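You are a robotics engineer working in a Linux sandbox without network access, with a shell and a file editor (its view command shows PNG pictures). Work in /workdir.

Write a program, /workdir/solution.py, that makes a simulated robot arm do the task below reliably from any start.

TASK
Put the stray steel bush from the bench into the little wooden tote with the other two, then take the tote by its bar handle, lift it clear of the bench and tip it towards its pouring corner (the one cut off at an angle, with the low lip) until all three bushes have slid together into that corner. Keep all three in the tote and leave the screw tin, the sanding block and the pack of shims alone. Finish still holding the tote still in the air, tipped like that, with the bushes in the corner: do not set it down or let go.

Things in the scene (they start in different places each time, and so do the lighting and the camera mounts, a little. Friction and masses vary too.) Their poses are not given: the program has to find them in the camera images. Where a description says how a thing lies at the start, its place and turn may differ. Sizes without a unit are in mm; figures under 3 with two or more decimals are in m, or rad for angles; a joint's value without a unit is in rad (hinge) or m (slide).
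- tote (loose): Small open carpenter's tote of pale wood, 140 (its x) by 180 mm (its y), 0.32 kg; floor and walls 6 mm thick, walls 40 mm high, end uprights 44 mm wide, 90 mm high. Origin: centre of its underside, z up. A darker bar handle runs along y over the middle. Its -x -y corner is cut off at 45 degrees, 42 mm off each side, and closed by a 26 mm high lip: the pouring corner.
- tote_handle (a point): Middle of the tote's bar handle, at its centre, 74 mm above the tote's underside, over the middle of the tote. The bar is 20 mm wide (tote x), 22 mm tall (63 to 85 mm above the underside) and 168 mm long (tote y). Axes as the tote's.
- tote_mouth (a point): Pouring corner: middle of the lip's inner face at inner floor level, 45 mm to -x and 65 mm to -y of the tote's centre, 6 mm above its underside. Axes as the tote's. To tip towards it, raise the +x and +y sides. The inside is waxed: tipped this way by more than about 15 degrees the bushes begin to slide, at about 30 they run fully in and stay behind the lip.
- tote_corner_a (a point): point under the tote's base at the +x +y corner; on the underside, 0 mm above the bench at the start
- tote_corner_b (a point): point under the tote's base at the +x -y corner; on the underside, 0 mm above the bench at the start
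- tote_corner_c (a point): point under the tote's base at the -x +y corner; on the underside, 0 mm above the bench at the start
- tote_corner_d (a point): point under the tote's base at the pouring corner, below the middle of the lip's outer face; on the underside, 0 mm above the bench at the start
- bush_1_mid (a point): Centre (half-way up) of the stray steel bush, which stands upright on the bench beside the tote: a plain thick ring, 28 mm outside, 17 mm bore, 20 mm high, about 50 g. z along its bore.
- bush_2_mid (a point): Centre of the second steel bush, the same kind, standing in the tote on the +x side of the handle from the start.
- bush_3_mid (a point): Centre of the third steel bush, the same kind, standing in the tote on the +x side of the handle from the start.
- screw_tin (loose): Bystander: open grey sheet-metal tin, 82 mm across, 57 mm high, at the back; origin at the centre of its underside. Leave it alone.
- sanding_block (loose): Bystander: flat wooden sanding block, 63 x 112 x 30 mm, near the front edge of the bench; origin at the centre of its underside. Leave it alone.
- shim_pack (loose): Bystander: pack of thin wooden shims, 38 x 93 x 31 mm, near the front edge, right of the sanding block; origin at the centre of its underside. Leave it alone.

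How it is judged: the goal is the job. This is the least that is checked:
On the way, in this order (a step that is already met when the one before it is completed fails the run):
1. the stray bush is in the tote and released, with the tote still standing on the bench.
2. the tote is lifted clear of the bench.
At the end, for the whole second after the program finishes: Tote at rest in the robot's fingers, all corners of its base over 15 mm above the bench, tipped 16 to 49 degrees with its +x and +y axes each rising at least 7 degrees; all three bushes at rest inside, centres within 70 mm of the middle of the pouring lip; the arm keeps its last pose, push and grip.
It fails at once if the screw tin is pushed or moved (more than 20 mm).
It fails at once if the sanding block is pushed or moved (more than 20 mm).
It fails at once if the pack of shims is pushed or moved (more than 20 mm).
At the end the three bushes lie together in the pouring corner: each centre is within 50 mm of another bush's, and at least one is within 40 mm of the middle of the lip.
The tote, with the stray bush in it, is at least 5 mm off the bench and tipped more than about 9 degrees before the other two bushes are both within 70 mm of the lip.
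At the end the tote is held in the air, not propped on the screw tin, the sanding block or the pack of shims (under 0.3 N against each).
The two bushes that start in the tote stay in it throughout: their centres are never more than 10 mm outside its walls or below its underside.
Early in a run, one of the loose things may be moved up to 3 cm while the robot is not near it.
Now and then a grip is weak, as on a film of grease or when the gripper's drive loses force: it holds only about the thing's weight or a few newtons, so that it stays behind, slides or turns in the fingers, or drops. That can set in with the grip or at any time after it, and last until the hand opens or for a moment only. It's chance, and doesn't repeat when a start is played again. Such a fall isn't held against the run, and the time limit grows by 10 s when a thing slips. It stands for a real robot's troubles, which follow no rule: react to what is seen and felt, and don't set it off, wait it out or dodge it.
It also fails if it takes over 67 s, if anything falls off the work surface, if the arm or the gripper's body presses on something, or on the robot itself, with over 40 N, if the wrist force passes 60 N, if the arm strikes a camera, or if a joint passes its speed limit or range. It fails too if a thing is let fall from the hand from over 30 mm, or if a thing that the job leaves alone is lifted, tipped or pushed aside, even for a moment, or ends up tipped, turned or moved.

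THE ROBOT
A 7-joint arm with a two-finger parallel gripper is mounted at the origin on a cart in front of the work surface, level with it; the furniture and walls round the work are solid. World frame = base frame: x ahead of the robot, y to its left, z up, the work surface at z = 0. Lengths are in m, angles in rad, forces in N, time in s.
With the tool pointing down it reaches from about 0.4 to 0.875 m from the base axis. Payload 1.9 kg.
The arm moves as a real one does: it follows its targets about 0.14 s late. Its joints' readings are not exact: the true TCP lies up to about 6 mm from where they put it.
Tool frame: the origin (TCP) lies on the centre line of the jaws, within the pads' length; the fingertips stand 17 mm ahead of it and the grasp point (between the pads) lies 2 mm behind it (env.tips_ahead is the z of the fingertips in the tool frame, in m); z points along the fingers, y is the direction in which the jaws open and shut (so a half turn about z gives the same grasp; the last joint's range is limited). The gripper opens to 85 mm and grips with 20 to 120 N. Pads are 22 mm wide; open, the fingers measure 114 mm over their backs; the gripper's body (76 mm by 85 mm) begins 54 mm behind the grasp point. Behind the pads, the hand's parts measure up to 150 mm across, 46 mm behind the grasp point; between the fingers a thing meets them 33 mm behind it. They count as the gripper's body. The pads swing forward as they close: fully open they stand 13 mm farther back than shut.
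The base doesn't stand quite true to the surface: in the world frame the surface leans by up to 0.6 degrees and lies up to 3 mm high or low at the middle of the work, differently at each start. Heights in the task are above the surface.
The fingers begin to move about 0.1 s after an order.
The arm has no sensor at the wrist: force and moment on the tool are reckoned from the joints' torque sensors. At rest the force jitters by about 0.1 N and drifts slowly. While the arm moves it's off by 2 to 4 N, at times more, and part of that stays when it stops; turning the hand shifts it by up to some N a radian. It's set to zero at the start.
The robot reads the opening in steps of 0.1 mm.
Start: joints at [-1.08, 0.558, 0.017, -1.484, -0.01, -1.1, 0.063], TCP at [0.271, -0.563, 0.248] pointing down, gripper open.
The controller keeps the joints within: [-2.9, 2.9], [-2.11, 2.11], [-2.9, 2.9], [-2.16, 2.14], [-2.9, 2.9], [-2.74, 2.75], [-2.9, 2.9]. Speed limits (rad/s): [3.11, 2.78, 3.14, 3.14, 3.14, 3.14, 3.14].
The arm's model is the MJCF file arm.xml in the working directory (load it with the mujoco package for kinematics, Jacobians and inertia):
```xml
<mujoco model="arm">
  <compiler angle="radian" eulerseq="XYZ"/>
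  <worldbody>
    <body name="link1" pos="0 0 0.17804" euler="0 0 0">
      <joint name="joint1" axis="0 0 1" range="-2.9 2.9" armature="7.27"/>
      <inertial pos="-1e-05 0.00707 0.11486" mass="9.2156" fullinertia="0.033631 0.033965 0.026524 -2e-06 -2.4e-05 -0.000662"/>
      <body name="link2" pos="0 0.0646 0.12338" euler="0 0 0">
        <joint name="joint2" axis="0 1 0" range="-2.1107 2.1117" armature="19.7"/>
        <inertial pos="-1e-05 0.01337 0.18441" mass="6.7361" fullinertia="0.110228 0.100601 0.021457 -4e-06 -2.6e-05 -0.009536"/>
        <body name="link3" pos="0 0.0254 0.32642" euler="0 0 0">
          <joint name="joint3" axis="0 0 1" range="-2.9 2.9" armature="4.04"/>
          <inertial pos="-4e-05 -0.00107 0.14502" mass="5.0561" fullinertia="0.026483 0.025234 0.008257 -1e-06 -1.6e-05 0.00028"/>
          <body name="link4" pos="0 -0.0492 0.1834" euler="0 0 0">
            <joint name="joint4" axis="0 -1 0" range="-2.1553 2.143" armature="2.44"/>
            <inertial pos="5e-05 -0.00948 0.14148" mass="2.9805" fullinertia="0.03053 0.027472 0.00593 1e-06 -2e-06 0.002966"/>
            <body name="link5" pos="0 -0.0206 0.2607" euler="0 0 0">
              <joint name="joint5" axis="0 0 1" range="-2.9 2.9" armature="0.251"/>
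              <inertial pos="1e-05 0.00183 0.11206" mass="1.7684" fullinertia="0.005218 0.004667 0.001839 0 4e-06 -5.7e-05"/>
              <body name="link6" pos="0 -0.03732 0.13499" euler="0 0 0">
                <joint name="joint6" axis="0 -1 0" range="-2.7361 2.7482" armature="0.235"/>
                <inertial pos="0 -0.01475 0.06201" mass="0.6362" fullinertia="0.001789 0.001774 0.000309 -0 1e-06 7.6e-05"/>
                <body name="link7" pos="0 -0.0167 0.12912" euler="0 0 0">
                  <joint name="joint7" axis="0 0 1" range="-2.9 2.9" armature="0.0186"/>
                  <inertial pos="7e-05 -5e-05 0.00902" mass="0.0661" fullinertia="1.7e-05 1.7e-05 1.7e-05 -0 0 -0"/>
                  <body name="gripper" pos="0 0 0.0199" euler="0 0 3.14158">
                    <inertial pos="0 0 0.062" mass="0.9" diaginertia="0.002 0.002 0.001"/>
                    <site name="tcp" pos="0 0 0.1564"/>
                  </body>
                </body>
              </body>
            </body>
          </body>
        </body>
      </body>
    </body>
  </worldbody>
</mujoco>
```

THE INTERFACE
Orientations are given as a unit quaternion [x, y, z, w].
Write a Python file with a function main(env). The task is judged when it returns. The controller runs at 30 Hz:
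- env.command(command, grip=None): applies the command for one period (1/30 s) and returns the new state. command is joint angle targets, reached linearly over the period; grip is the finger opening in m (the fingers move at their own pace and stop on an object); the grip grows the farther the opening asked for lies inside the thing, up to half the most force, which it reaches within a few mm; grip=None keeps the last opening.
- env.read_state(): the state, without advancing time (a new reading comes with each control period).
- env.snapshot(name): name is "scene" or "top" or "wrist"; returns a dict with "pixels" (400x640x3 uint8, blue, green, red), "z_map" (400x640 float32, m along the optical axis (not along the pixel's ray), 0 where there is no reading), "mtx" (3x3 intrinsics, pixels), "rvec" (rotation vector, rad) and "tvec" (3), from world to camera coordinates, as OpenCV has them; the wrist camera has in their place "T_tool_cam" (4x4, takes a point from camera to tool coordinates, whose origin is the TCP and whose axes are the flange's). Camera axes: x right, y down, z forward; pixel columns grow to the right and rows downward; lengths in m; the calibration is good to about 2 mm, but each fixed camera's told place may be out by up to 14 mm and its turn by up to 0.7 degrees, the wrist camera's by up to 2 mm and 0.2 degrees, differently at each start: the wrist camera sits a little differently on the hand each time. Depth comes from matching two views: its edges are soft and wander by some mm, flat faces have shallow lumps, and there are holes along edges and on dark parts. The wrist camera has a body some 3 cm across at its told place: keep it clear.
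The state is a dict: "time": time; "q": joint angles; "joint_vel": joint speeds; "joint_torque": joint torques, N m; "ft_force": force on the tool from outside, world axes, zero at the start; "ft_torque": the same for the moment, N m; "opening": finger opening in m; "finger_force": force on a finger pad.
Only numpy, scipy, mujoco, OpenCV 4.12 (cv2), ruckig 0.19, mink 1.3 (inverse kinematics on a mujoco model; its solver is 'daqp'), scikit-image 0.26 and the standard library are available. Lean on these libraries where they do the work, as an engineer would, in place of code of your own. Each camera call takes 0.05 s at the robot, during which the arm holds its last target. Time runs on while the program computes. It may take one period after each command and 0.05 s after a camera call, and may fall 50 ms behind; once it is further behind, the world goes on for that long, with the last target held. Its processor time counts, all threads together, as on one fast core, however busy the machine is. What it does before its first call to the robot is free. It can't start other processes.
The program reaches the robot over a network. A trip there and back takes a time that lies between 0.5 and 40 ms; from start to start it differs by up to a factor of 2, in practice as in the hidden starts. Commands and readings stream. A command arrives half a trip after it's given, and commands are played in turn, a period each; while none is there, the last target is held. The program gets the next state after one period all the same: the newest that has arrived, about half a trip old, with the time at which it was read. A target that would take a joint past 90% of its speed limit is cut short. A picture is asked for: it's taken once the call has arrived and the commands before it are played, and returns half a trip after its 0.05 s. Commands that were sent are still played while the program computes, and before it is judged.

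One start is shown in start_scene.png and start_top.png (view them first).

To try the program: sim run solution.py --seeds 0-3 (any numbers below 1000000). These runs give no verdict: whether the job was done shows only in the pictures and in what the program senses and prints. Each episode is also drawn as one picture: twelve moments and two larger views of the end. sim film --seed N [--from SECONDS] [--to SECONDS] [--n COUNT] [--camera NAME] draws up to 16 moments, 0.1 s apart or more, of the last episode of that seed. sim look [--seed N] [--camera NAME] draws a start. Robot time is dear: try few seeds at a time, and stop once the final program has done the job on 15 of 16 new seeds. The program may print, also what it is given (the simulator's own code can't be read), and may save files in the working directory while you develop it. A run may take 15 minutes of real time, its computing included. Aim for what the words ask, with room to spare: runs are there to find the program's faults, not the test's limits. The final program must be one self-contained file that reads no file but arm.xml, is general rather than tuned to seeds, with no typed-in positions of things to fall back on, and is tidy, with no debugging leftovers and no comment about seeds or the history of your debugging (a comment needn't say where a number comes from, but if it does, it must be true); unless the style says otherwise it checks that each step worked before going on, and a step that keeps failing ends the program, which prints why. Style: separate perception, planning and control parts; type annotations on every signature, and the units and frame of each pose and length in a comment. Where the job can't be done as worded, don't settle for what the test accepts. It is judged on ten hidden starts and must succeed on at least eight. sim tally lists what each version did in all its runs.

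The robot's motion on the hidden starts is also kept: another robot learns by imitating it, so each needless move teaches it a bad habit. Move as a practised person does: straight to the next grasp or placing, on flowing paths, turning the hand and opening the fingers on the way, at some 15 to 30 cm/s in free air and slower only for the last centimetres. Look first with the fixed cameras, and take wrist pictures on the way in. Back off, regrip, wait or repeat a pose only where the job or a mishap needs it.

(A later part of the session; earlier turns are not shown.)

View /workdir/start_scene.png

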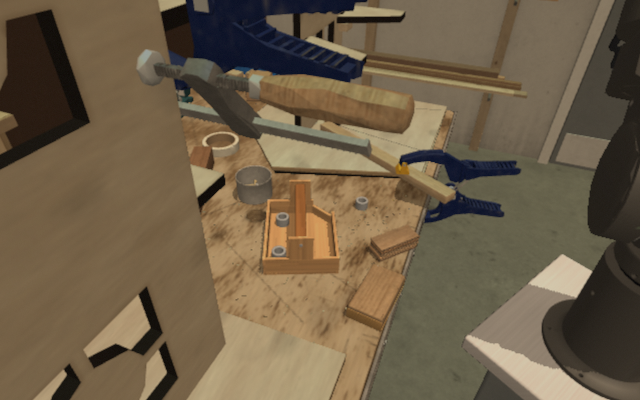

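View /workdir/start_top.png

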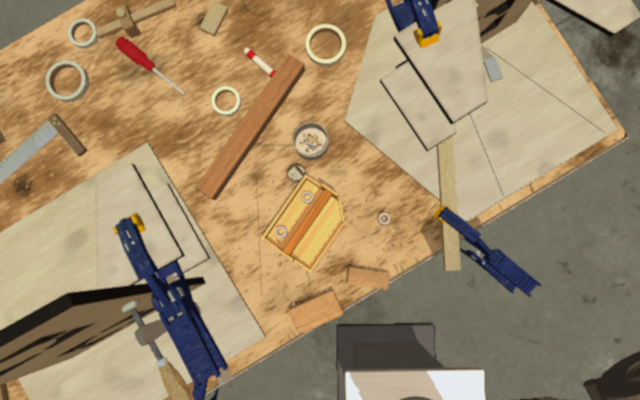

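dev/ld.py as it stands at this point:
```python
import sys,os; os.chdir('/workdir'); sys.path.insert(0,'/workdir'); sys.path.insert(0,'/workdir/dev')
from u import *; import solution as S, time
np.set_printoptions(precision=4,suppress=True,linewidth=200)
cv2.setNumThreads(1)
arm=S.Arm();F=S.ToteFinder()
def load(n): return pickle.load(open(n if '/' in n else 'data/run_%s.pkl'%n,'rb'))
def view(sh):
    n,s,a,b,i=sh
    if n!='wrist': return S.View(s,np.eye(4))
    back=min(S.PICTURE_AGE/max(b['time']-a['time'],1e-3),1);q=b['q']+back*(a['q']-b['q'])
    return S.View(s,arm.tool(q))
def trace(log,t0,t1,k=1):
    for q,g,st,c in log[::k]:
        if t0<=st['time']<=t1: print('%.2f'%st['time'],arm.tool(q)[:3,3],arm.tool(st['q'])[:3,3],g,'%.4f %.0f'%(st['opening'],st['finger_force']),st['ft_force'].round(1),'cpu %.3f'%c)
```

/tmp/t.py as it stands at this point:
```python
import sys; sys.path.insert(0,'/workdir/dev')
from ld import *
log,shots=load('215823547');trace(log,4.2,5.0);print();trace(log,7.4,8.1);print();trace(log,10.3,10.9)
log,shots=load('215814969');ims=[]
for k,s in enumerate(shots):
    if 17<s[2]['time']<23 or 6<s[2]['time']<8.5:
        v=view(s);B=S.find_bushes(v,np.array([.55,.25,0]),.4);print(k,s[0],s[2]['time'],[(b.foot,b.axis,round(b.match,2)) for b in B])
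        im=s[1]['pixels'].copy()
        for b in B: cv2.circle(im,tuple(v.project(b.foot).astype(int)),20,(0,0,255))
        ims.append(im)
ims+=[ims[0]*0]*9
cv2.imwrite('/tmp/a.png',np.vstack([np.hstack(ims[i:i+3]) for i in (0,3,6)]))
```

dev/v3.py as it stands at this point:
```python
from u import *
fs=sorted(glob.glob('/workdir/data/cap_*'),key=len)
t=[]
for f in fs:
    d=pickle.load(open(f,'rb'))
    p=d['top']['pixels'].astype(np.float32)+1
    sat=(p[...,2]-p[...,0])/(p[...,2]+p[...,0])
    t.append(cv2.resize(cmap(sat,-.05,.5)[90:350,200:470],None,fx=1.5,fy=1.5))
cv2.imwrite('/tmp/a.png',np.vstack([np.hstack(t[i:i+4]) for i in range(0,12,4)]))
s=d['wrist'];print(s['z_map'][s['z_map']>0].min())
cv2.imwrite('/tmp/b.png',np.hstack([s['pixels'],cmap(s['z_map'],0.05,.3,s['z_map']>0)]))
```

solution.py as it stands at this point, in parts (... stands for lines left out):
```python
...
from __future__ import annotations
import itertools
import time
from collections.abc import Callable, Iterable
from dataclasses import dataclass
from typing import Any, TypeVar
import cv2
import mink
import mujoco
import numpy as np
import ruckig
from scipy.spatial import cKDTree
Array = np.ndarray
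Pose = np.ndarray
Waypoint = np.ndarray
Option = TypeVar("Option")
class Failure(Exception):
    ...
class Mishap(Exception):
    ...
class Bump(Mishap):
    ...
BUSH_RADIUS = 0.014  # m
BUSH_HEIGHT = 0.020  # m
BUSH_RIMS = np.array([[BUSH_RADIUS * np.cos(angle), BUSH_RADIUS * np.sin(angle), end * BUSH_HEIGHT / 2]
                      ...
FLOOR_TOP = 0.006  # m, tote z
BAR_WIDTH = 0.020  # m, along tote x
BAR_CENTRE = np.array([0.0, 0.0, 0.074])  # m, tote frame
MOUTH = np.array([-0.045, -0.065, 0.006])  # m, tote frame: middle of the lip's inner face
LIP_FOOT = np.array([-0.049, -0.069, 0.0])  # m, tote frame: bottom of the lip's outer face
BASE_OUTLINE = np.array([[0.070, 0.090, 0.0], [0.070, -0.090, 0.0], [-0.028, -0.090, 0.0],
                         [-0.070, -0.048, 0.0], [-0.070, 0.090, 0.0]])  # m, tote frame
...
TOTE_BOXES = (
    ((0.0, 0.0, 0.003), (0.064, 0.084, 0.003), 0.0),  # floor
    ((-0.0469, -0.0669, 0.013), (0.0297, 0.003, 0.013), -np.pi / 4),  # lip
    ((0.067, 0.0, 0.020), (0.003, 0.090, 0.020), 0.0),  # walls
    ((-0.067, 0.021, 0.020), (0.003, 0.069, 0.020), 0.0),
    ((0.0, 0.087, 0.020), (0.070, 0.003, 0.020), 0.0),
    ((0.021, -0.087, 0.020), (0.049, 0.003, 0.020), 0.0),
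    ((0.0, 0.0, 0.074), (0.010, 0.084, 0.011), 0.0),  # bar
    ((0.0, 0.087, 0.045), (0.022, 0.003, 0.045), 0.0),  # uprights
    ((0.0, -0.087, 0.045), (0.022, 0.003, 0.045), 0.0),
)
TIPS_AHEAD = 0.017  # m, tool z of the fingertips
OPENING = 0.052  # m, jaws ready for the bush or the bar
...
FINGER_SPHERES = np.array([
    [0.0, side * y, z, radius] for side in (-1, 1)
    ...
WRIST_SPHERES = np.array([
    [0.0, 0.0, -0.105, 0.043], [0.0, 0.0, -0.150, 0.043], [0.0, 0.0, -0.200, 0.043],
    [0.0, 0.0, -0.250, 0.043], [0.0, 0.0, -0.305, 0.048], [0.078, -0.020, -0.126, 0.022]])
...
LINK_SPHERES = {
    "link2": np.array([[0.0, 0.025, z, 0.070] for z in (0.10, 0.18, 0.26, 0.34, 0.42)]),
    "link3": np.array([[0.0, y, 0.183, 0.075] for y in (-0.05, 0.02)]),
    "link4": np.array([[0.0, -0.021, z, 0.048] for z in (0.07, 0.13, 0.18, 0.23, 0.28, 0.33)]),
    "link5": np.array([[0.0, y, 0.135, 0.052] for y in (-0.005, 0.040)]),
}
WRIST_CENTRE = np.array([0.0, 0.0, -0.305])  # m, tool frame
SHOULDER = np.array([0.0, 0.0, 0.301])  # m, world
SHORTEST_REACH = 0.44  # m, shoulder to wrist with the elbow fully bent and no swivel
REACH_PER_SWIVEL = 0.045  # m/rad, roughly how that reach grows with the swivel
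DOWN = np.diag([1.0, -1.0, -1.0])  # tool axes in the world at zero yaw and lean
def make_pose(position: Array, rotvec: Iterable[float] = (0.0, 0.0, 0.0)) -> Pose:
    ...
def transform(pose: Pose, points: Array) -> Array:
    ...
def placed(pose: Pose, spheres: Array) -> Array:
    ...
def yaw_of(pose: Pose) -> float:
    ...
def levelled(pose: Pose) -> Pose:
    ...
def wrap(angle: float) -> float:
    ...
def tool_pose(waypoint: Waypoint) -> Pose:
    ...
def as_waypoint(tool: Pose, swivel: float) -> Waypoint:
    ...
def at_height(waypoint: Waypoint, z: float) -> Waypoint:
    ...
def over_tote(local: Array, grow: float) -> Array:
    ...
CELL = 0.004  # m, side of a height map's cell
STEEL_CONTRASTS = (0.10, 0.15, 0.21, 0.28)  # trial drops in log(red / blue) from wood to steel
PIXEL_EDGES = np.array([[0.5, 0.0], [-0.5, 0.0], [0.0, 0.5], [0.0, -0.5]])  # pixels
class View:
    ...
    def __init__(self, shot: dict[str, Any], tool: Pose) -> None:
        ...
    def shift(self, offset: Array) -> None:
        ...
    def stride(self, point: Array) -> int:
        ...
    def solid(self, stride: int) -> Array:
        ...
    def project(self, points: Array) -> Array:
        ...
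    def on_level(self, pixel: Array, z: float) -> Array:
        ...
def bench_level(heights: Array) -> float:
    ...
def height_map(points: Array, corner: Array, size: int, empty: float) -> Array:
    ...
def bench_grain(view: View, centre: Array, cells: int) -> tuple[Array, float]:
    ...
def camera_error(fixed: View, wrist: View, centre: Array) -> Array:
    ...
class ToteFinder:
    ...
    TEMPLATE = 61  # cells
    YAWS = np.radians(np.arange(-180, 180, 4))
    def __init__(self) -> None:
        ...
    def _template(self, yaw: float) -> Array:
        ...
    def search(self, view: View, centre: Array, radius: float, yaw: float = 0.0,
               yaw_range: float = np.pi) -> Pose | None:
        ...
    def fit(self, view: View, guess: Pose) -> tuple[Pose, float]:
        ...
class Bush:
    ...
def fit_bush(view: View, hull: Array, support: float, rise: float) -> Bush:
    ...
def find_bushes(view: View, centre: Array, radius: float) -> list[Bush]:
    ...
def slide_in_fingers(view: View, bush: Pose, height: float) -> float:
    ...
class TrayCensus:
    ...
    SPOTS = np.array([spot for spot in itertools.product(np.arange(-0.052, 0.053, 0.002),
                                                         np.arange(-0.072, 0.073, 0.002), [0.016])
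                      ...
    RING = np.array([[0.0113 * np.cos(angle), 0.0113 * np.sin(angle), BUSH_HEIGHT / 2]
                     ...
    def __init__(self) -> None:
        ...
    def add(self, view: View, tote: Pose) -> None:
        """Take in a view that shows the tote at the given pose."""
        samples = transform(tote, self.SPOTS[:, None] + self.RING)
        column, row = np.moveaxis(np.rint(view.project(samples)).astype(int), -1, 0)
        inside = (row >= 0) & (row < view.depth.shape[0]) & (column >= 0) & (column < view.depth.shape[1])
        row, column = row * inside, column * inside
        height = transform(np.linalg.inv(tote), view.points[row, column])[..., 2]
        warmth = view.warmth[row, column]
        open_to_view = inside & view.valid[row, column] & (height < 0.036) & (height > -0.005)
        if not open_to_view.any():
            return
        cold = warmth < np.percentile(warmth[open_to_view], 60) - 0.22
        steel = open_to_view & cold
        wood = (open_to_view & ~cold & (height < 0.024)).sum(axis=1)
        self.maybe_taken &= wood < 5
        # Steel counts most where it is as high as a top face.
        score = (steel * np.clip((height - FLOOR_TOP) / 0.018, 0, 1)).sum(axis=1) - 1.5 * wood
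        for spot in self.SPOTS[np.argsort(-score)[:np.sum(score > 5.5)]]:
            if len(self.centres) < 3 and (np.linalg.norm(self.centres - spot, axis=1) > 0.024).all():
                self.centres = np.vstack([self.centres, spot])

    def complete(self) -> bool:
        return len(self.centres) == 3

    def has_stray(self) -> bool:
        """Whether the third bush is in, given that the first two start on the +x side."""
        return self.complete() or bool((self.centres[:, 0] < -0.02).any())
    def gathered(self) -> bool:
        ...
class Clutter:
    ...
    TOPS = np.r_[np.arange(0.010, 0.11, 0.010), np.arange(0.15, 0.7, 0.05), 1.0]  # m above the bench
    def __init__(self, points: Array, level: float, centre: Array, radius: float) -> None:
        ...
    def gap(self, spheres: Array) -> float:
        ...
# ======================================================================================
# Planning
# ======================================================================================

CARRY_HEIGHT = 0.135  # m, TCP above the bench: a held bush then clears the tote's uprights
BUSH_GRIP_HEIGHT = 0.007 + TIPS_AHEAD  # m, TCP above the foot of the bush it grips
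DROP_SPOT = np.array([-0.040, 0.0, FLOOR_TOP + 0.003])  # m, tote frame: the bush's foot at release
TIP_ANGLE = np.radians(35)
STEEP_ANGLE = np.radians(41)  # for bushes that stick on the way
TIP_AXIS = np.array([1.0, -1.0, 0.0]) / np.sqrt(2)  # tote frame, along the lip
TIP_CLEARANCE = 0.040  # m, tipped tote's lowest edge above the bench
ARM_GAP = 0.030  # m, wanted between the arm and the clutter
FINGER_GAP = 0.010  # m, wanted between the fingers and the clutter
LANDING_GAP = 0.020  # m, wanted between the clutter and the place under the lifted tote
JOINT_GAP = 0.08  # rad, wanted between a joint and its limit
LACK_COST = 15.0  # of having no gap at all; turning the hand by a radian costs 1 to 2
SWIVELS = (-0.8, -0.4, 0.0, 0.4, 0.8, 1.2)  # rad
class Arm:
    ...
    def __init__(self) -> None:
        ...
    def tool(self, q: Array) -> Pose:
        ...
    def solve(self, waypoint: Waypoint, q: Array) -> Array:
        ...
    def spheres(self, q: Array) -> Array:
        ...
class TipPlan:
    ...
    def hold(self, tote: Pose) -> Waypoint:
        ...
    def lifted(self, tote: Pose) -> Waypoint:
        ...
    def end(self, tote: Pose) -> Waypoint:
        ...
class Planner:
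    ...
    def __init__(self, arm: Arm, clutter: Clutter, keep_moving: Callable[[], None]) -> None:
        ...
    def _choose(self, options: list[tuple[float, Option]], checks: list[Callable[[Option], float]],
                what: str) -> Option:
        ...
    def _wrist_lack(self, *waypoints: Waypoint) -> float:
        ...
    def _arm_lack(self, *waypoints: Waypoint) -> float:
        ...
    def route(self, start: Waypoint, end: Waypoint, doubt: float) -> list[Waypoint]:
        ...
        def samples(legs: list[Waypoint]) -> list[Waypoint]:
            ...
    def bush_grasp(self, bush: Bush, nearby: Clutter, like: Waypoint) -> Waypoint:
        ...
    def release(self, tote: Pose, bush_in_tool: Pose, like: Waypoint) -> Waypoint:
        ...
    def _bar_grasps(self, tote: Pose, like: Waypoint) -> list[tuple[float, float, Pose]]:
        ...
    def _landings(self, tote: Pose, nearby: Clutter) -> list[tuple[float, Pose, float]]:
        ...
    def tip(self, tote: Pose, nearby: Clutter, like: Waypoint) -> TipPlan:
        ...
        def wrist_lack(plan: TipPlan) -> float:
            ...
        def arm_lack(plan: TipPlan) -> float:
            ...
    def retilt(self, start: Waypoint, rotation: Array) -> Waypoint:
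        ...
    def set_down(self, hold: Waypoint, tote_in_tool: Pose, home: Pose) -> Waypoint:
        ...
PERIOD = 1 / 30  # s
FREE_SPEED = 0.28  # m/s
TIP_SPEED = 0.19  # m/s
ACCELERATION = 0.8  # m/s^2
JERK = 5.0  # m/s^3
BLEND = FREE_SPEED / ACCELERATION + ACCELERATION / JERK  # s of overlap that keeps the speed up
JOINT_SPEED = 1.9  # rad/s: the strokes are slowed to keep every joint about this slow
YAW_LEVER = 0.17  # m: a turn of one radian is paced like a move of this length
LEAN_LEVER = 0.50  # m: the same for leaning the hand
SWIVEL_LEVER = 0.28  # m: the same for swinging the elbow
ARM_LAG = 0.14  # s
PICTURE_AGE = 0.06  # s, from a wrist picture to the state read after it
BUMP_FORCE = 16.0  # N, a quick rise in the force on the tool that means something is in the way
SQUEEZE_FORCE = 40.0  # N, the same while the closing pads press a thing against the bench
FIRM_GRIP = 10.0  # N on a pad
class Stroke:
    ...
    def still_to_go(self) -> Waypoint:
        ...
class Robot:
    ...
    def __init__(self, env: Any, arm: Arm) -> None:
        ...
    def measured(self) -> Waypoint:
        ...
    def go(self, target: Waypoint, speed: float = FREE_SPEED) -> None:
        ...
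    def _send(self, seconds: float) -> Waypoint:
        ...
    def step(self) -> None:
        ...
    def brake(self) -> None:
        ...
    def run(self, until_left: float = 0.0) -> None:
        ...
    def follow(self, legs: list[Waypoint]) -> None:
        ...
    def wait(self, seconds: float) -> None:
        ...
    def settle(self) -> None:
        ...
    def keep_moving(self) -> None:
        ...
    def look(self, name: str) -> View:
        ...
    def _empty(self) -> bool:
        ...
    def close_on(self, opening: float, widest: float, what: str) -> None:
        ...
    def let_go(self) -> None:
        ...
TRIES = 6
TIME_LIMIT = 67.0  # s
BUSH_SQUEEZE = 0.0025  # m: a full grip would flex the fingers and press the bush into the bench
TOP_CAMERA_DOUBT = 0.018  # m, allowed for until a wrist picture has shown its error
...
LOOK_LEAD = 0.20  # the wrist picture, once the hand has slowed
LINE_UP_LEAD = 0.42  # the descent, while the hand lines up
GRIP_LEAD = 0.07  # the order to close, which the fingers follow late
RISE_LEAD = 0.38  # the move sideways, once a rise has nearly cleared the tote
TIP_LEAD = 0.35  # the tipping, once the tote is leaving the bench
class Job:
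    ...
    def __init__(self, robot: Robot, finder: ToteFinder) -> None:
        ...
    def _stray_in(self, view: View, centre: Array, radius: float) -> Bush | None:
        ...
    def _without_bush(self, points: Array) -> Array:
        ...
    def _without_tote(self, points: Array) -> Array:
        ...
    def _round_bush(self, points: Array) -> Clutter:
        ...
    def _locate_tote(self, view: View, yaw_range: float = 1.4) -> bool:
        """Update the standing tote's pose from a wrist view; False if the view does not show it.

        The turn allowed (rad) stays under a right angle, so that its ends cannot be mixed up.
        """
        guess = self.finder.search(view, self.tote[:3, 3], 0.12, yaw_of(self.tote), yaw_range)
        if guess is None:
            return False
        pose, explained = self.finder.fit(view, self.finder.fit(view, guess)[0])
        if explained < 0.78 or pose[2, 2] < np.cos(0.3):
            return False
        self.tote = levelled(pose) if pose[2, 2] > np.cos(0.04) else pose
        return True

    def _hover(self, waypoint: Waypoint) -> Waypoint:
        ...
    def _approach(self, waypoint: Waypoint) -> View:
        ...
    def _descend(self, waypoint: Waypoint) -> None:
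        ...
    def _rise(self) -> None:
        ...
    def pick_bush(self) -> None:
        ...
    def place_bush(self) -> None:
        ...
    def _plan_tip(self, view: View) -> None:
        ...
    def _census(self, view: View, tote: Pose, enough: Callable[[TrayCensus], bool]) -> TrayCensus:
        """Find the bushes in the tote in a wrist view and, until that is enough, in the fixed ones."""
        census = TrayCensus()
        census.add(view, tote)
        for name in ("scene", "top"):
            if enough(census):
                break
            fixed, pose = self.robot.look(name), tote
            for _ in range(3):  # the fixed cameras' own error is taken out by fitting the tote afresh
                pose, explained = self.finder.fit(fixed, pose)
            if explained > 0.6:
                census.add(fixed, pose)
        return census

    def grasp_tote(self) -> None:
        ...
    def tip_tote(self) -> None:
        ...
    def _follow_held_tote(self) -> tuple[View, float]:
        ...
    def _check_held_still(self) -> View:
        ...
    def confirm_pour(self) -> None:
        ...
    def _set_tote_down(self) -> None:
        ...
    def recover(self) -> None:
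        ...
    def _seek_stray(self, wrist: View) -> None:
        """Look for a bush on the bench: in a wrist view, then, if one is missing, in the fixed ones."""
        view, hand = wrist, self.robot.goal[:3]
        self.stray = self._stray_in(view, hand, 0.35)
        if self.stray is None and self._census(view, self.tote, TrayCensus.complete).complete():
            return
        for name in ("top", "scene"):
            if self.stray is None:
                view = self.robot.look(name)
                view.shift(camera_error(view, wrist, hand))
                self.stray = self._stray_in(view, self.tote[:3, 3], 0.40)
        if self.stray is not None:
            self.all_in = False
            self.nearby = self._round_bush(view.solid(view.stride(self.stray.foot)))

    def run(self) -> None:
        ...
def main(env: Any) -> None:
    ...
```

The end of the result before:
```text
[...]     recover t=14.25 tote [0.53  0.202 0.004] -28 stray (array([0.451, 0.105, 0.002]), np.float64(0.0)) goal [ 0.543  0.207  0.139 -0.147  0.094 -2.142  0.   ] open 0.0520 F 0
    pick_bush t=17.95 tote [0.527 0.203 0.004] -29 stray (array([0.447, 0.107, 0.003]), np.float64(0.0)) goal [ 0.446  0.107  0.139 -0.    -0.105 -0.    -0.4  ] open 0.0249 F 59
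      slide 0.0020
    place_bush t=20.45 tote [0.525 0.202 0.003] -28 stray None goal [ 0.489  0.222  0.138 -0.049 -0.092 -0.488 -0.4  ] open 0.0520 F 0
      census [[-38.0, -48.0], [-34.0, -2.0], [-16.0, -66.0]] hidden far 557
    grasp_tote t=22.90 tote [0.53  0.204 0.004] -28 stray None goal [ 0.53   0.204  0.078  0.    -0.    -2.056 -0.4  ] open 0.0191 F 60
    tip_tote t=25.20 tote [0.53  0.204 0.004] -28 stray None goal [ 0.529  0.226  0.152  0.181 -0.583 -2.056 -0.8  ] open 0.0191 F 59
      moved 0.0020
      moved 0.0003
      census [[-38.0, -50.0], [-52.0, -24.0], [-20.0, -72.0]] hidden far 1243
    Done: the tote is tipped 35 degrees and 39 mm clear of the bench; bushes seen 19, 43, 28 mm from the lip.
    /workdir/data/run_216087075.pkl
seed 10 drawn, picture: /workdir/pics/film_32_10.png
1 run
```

```bash
cd /workdir; sim film --seed 10 --from 10.4 --to 12.0 --n 12 --camera wrist; cat > /tmp/t.py <<'E'
import sys; sys.path.insert(0,'/workdir/dev')
from ld import *
log,shots=load('216070200')
print([(round(l[2]['time'],2),round(l[3],3)) for l in log if l[3]>.025]); print([round(s[2]['time'],2) for s in shots])
import cProfile,pstats
def tm(n,f):
    t=time.process_time();r=f();print(n,round(time.process_time()-t,4));return r
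v=tm('view',lambda:view(shots[2]));c=np.array([.508,.267,0])
g=tm('wide',lambda:F.search(v,c,.12,.6,1.4));g=tm('narrow',lambda:F.search(v,c,.05,.6,.15));T=tm('fit',lambda:F.fit(v,g))[0];P=tm('solid',lambda:v.solid(3))
tm('slide',lambda:S.slide_in_fingers(v,v.tool,.02));tm('census',lambda:S.TrayCensus().add(v,T));tm('clutter',lambda:S.Clutter(P,0,c,.24));tm('bush',lambda:S.find_bushes(v,c,.09))
E
python /tmp/t.py
```

```text
picture: /workdir/pics/part_2_10.png
[(0.3, 0.176), (2.97, 0.051), (6.15, 0.054), (7.35, 0.027), (9.2, 0.06)]
[0.0, 2.8, 6.0, 9.05, 12.2, 12.57]
view 0.0104
wide 0.034
narrow 0.0043
fit 0.0051
solid 0.0014
slide 0.0027
census 0.0154
clutter 0.0025
bush 0.0289
```

View /workdir/pics/part_2_10.png

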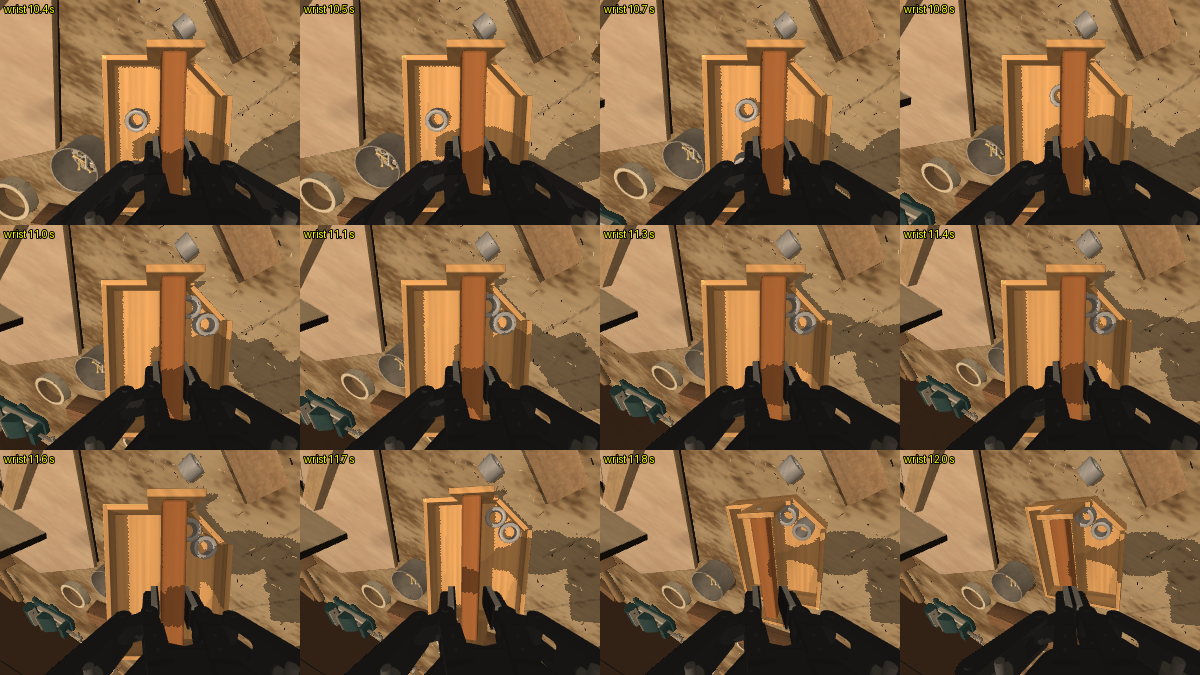

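```bash
cd /workdir; python - <<'E'
s=open('solution.py').read()
def rep(a,b):
    global s
    assert s.count(a)==1,(s.count(a),a); s=s.replace(a,b)
a=s.index('        samples = transform(tote, self.SPOTS');b=s.index('    def complete(self)')
s=s[:a]+'''        samples = self.SPOTS[:, None] + self.RING  # m, tote frame
        column, row = np.moveaxis(np.rint(view.project(transform(tote, samples))).astype(int), -1, 0)
        inside = (row >= 0) & (row < view.depth.shape[0]) & (column >= 0) & (column < view.depth.shape[1])
        row, column = row * inside, column * inside
        seen = transform(np.linalg.inv(tote), view.points[row, column])  # m, tote frame: along each sample's ray
        warmth = view.warmth[row, column]
        open_to_view = inside & view.valid[row, column] & (seen[..., 2] < 0.036) & (seen[..., 2] > -0.005)
        if not open_to_view.any():
            return
        cold = warmth < np.percentile(warmth[open_to_view], 60) - 0.22
        wood = (open_to_view & ~cold & (seen[..., 2] < 0.024)).sum(axis=1)
        self.maybe_taken &= wood < 5
        likely = np.flatnonzero((open_to_view & cold).sum(axis=1) > 4)
        seen, wood, spots = seen[likely], wood[likely], self.SPOTS[likely]
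        miss = np.linalg.norm(seen - samples[likely], axis=2)  # m
        steel = (open_to_view & cold)[likely] * np.clip(1.5 - miss / 0.012, 0, 1)
        while len(likely) and not self.complete():
            for centre in self.centres:  # steel that belongs to a known bush is no sign of another
                steel[np.linalg.norm(seen[..., :2] - centre[:2], axis=2) < BUSH_RADIUS + 0.003] = 0
                steel[np.linalg.norm(spots - centre, axis=1) < 0.024] = 0
            score = steel.sum(axis=1) - 1.5 * wood
            if score.max() < 4.5:
                break
            self.centres = np.vstack([self.centres, spots[score.argmax()]])

'''+s[b:]
rep('''        if self.stray is None and self._census(view, self.tote, TrayCensus.complete).complete():
            return
''','''        census = TrayCensus()
        census.add(view, self.tote)
        if self.stray is None and census.complete():
            return
''')
rep('''        guess = self.finder.search(view, self.tote[:3, 3], 0.12, yaw_of(self.tote), yaw_range)
        if guess is None:
            return False
        pose, explained = self.finder.fit(view, self.finder.fit(view, guess)[0])
        if explained < 0.78 or pose[2, 2] < np.cos(0.3):
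            return False
        self.tote = levelled(pose) if pose[2, 2] > np.cos(0.04) else pose
        return True
''','''        for radius, turn in ((0.05, 0.15), (0.12, yaw_range)):  # m, rad: first close to where it was
            guess = self.finder.search(view, self.tote[:3, 3], radius, yaw_of(self.tote), turn)
            if guess is not None:
                pose, explained = self.finder.fit(view, guess)
                if explained > 0.8 and pose[2, 2] > np.cos(0.3):
                    self.tote = levelled(pose) if pose[2, 2] > np.cos(0.04) else pose
                    return True
        return False
''')
rep('TIP_ANGLE = np.radians(35)','TIP_ANGLE = np.radians(32)')
rep('STEEP_ANGLE = np.radians(41)','STEEP_ANGLE = np.radians(40)')
open('solution.py','w').write(s)
E
cat > dev/tc.py <<'E'
import sys; sys.path.insert(0,'/workdir/dev')
from ld import *
tiles=[]
for f in sorted(glob.glob('data/run_*')):
    log,shots=load(f);T=None;c=None
    for k,s in enumerate(shots):
        if s[0]=='wrist':
            v=view(s);T=None;c=None
            if s[3]['opening']<.0195 and s[3]['finger_force']>55:
                best=0
                for side in(-1,1):
                    for lean in (0,10,20,30):
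                        G=S.tool_pose(np.array([0,0,.074,-np.radians(lean),0,side*np.pi/2,0]));P=v.tool@np.linalg.inv(G)
                        if P[2,:2].min()<.15: continue
                        P,e=F.fit(v,P)
                        if e>best:best,T=e,P
            elif k>1:
                g=F.search(v,np.array([.53,.25,0]),.14,0,1.4)
                if g is not None: T=F.fit(v,g)[0]
            if T is not None:
                c=S.TrayCensus();c.add(v,T);P=T
                if not(k+1<len(shots) and shots[k+1][0]!='wrist'):
                    if not c.complete():print(f,k,'wrist only',len(c.centres),s[3]['opening'].__round__(3))
                    continue
        elif T is not None and k:
            v=view(s);P=T
            for i in range(3):P,e=F.fit(v,P)
            if e<.6: print(f,k,s[0],'bad fit',e);continue
            c.add(v,P)
        else: continue
        if c is None: continue
        p=v.project(S.transform(P,np.array([-.0,-.01,.02])));r=int(v.intrinsics[0,0]*.11/np.linalg.norm(P[:3,3]-v.camera[:3,3]));k2=130/r
        im=cv2.warpAffine(s[1]['pixels'],np.array([[k2,0,130-k2*p[0]],[0,k2,130-k2*p[1]]]),(260,260))
        for x in c.centres: cv2.polylines(im,[((v.project(S.transform(P,x+c.RING))-p)*k2+130).astype(np.int32)],True,(0,0,255))
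        cv2.putText(im,f'{f[12:18]} {k} {s[0]} {len(c.centres)} {c.gathered()}',(2,12),0,.45,(255,0,0));tiles.append(im)
n=-(-len(tiles)//7);tiles+=[tiles[0]*0]*7
cv2.imwrite('/tmp/a.png',np.vstack([np.hstack(tiles[i*7:i*7+7]) for i in range(n)]))
E
python dev/tc.py
```

View /tmp/a.png

```text
data/run_215315230.pkl 2 wrist only 2 0.026
data/run_215315230.pkl 6 top bad fit 0.55
data/run_215315230.pkl 7 wrist only 2 0.019
data/run_215503536.pkl 2 wrist only 2 0.026
data/run_215503840.pkl 2 wrist only 2 0.026
data/run_215504903.pkl 2 wrist only 2 0.026
data/run_215505759.pkl 2 wrist only 2 0.026
data/run_215676038.pkl 2 wrist only 1 0.026
data/run_215677993.pkl 2 wrist only 2 0.026
data/run_215678047.pkl 2 wrist only 2 0.026
data/run_215680642.pkl 2 wrist only 2 0.026
data/run_215680642.pkl 4 wrist only 1 0.019
data/run_215802664.pkl 2 wrist only 1 0.052
data/run_215802664.pkl 3 wrist only 1 0.052
data/run_215802664.pkl 4 wrist only 2 0.026
data/run_215802664.pkl 7 top bad fit 0.4119106699751861
data/run_215802664.pkl 11 wrist only 1 0.019
data/run_215814969.pkl 2 wrist only 2 0.052
data/run_215814969.pkl 3 wrist only 2 0.052
data/run_215814969.pkl 4 wrist only 2 0.019
data/run_215814969.pkl 8 top bad fit 0.4209770114942529
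data/run_215814969.pkl 9 wrist only 2 0.052
data/run_215814969.pkl 11 top bad fit 0.504225352112676
data/run_215814969.pkl 13 wrist only 2 0.052
data/run_215814969.pkl 16 wrist only 2 0.019
data/run_215823547.pkl 2 wrist only 2 0.041
data/run_215823547.pkl 3 wrist only 2 0.034
data/run_215823547.pkl 4 wrist only 2 0.052
data/run_215823547.pkl 5 wrist only 2 0.052
data/run_215823547.pkl 6 wrist only 2 0.026
data/run_215823547.pkl 11 top bad fit 0.45254237288135596
data/run_216070200.pkl 2 wrist only 2 0.026
data/run_216080768.pkl 2 wrist only 2 0.026
data/run_216087075.pkl 6 wrist only 2 0.016
data/run_216087075.pkl 7 wrist only 2 0.052
data/run_216087075.pkl 8 wrist only 1 0.052
data/run_216087075.pkl 9 wrist only 2 0.025
```

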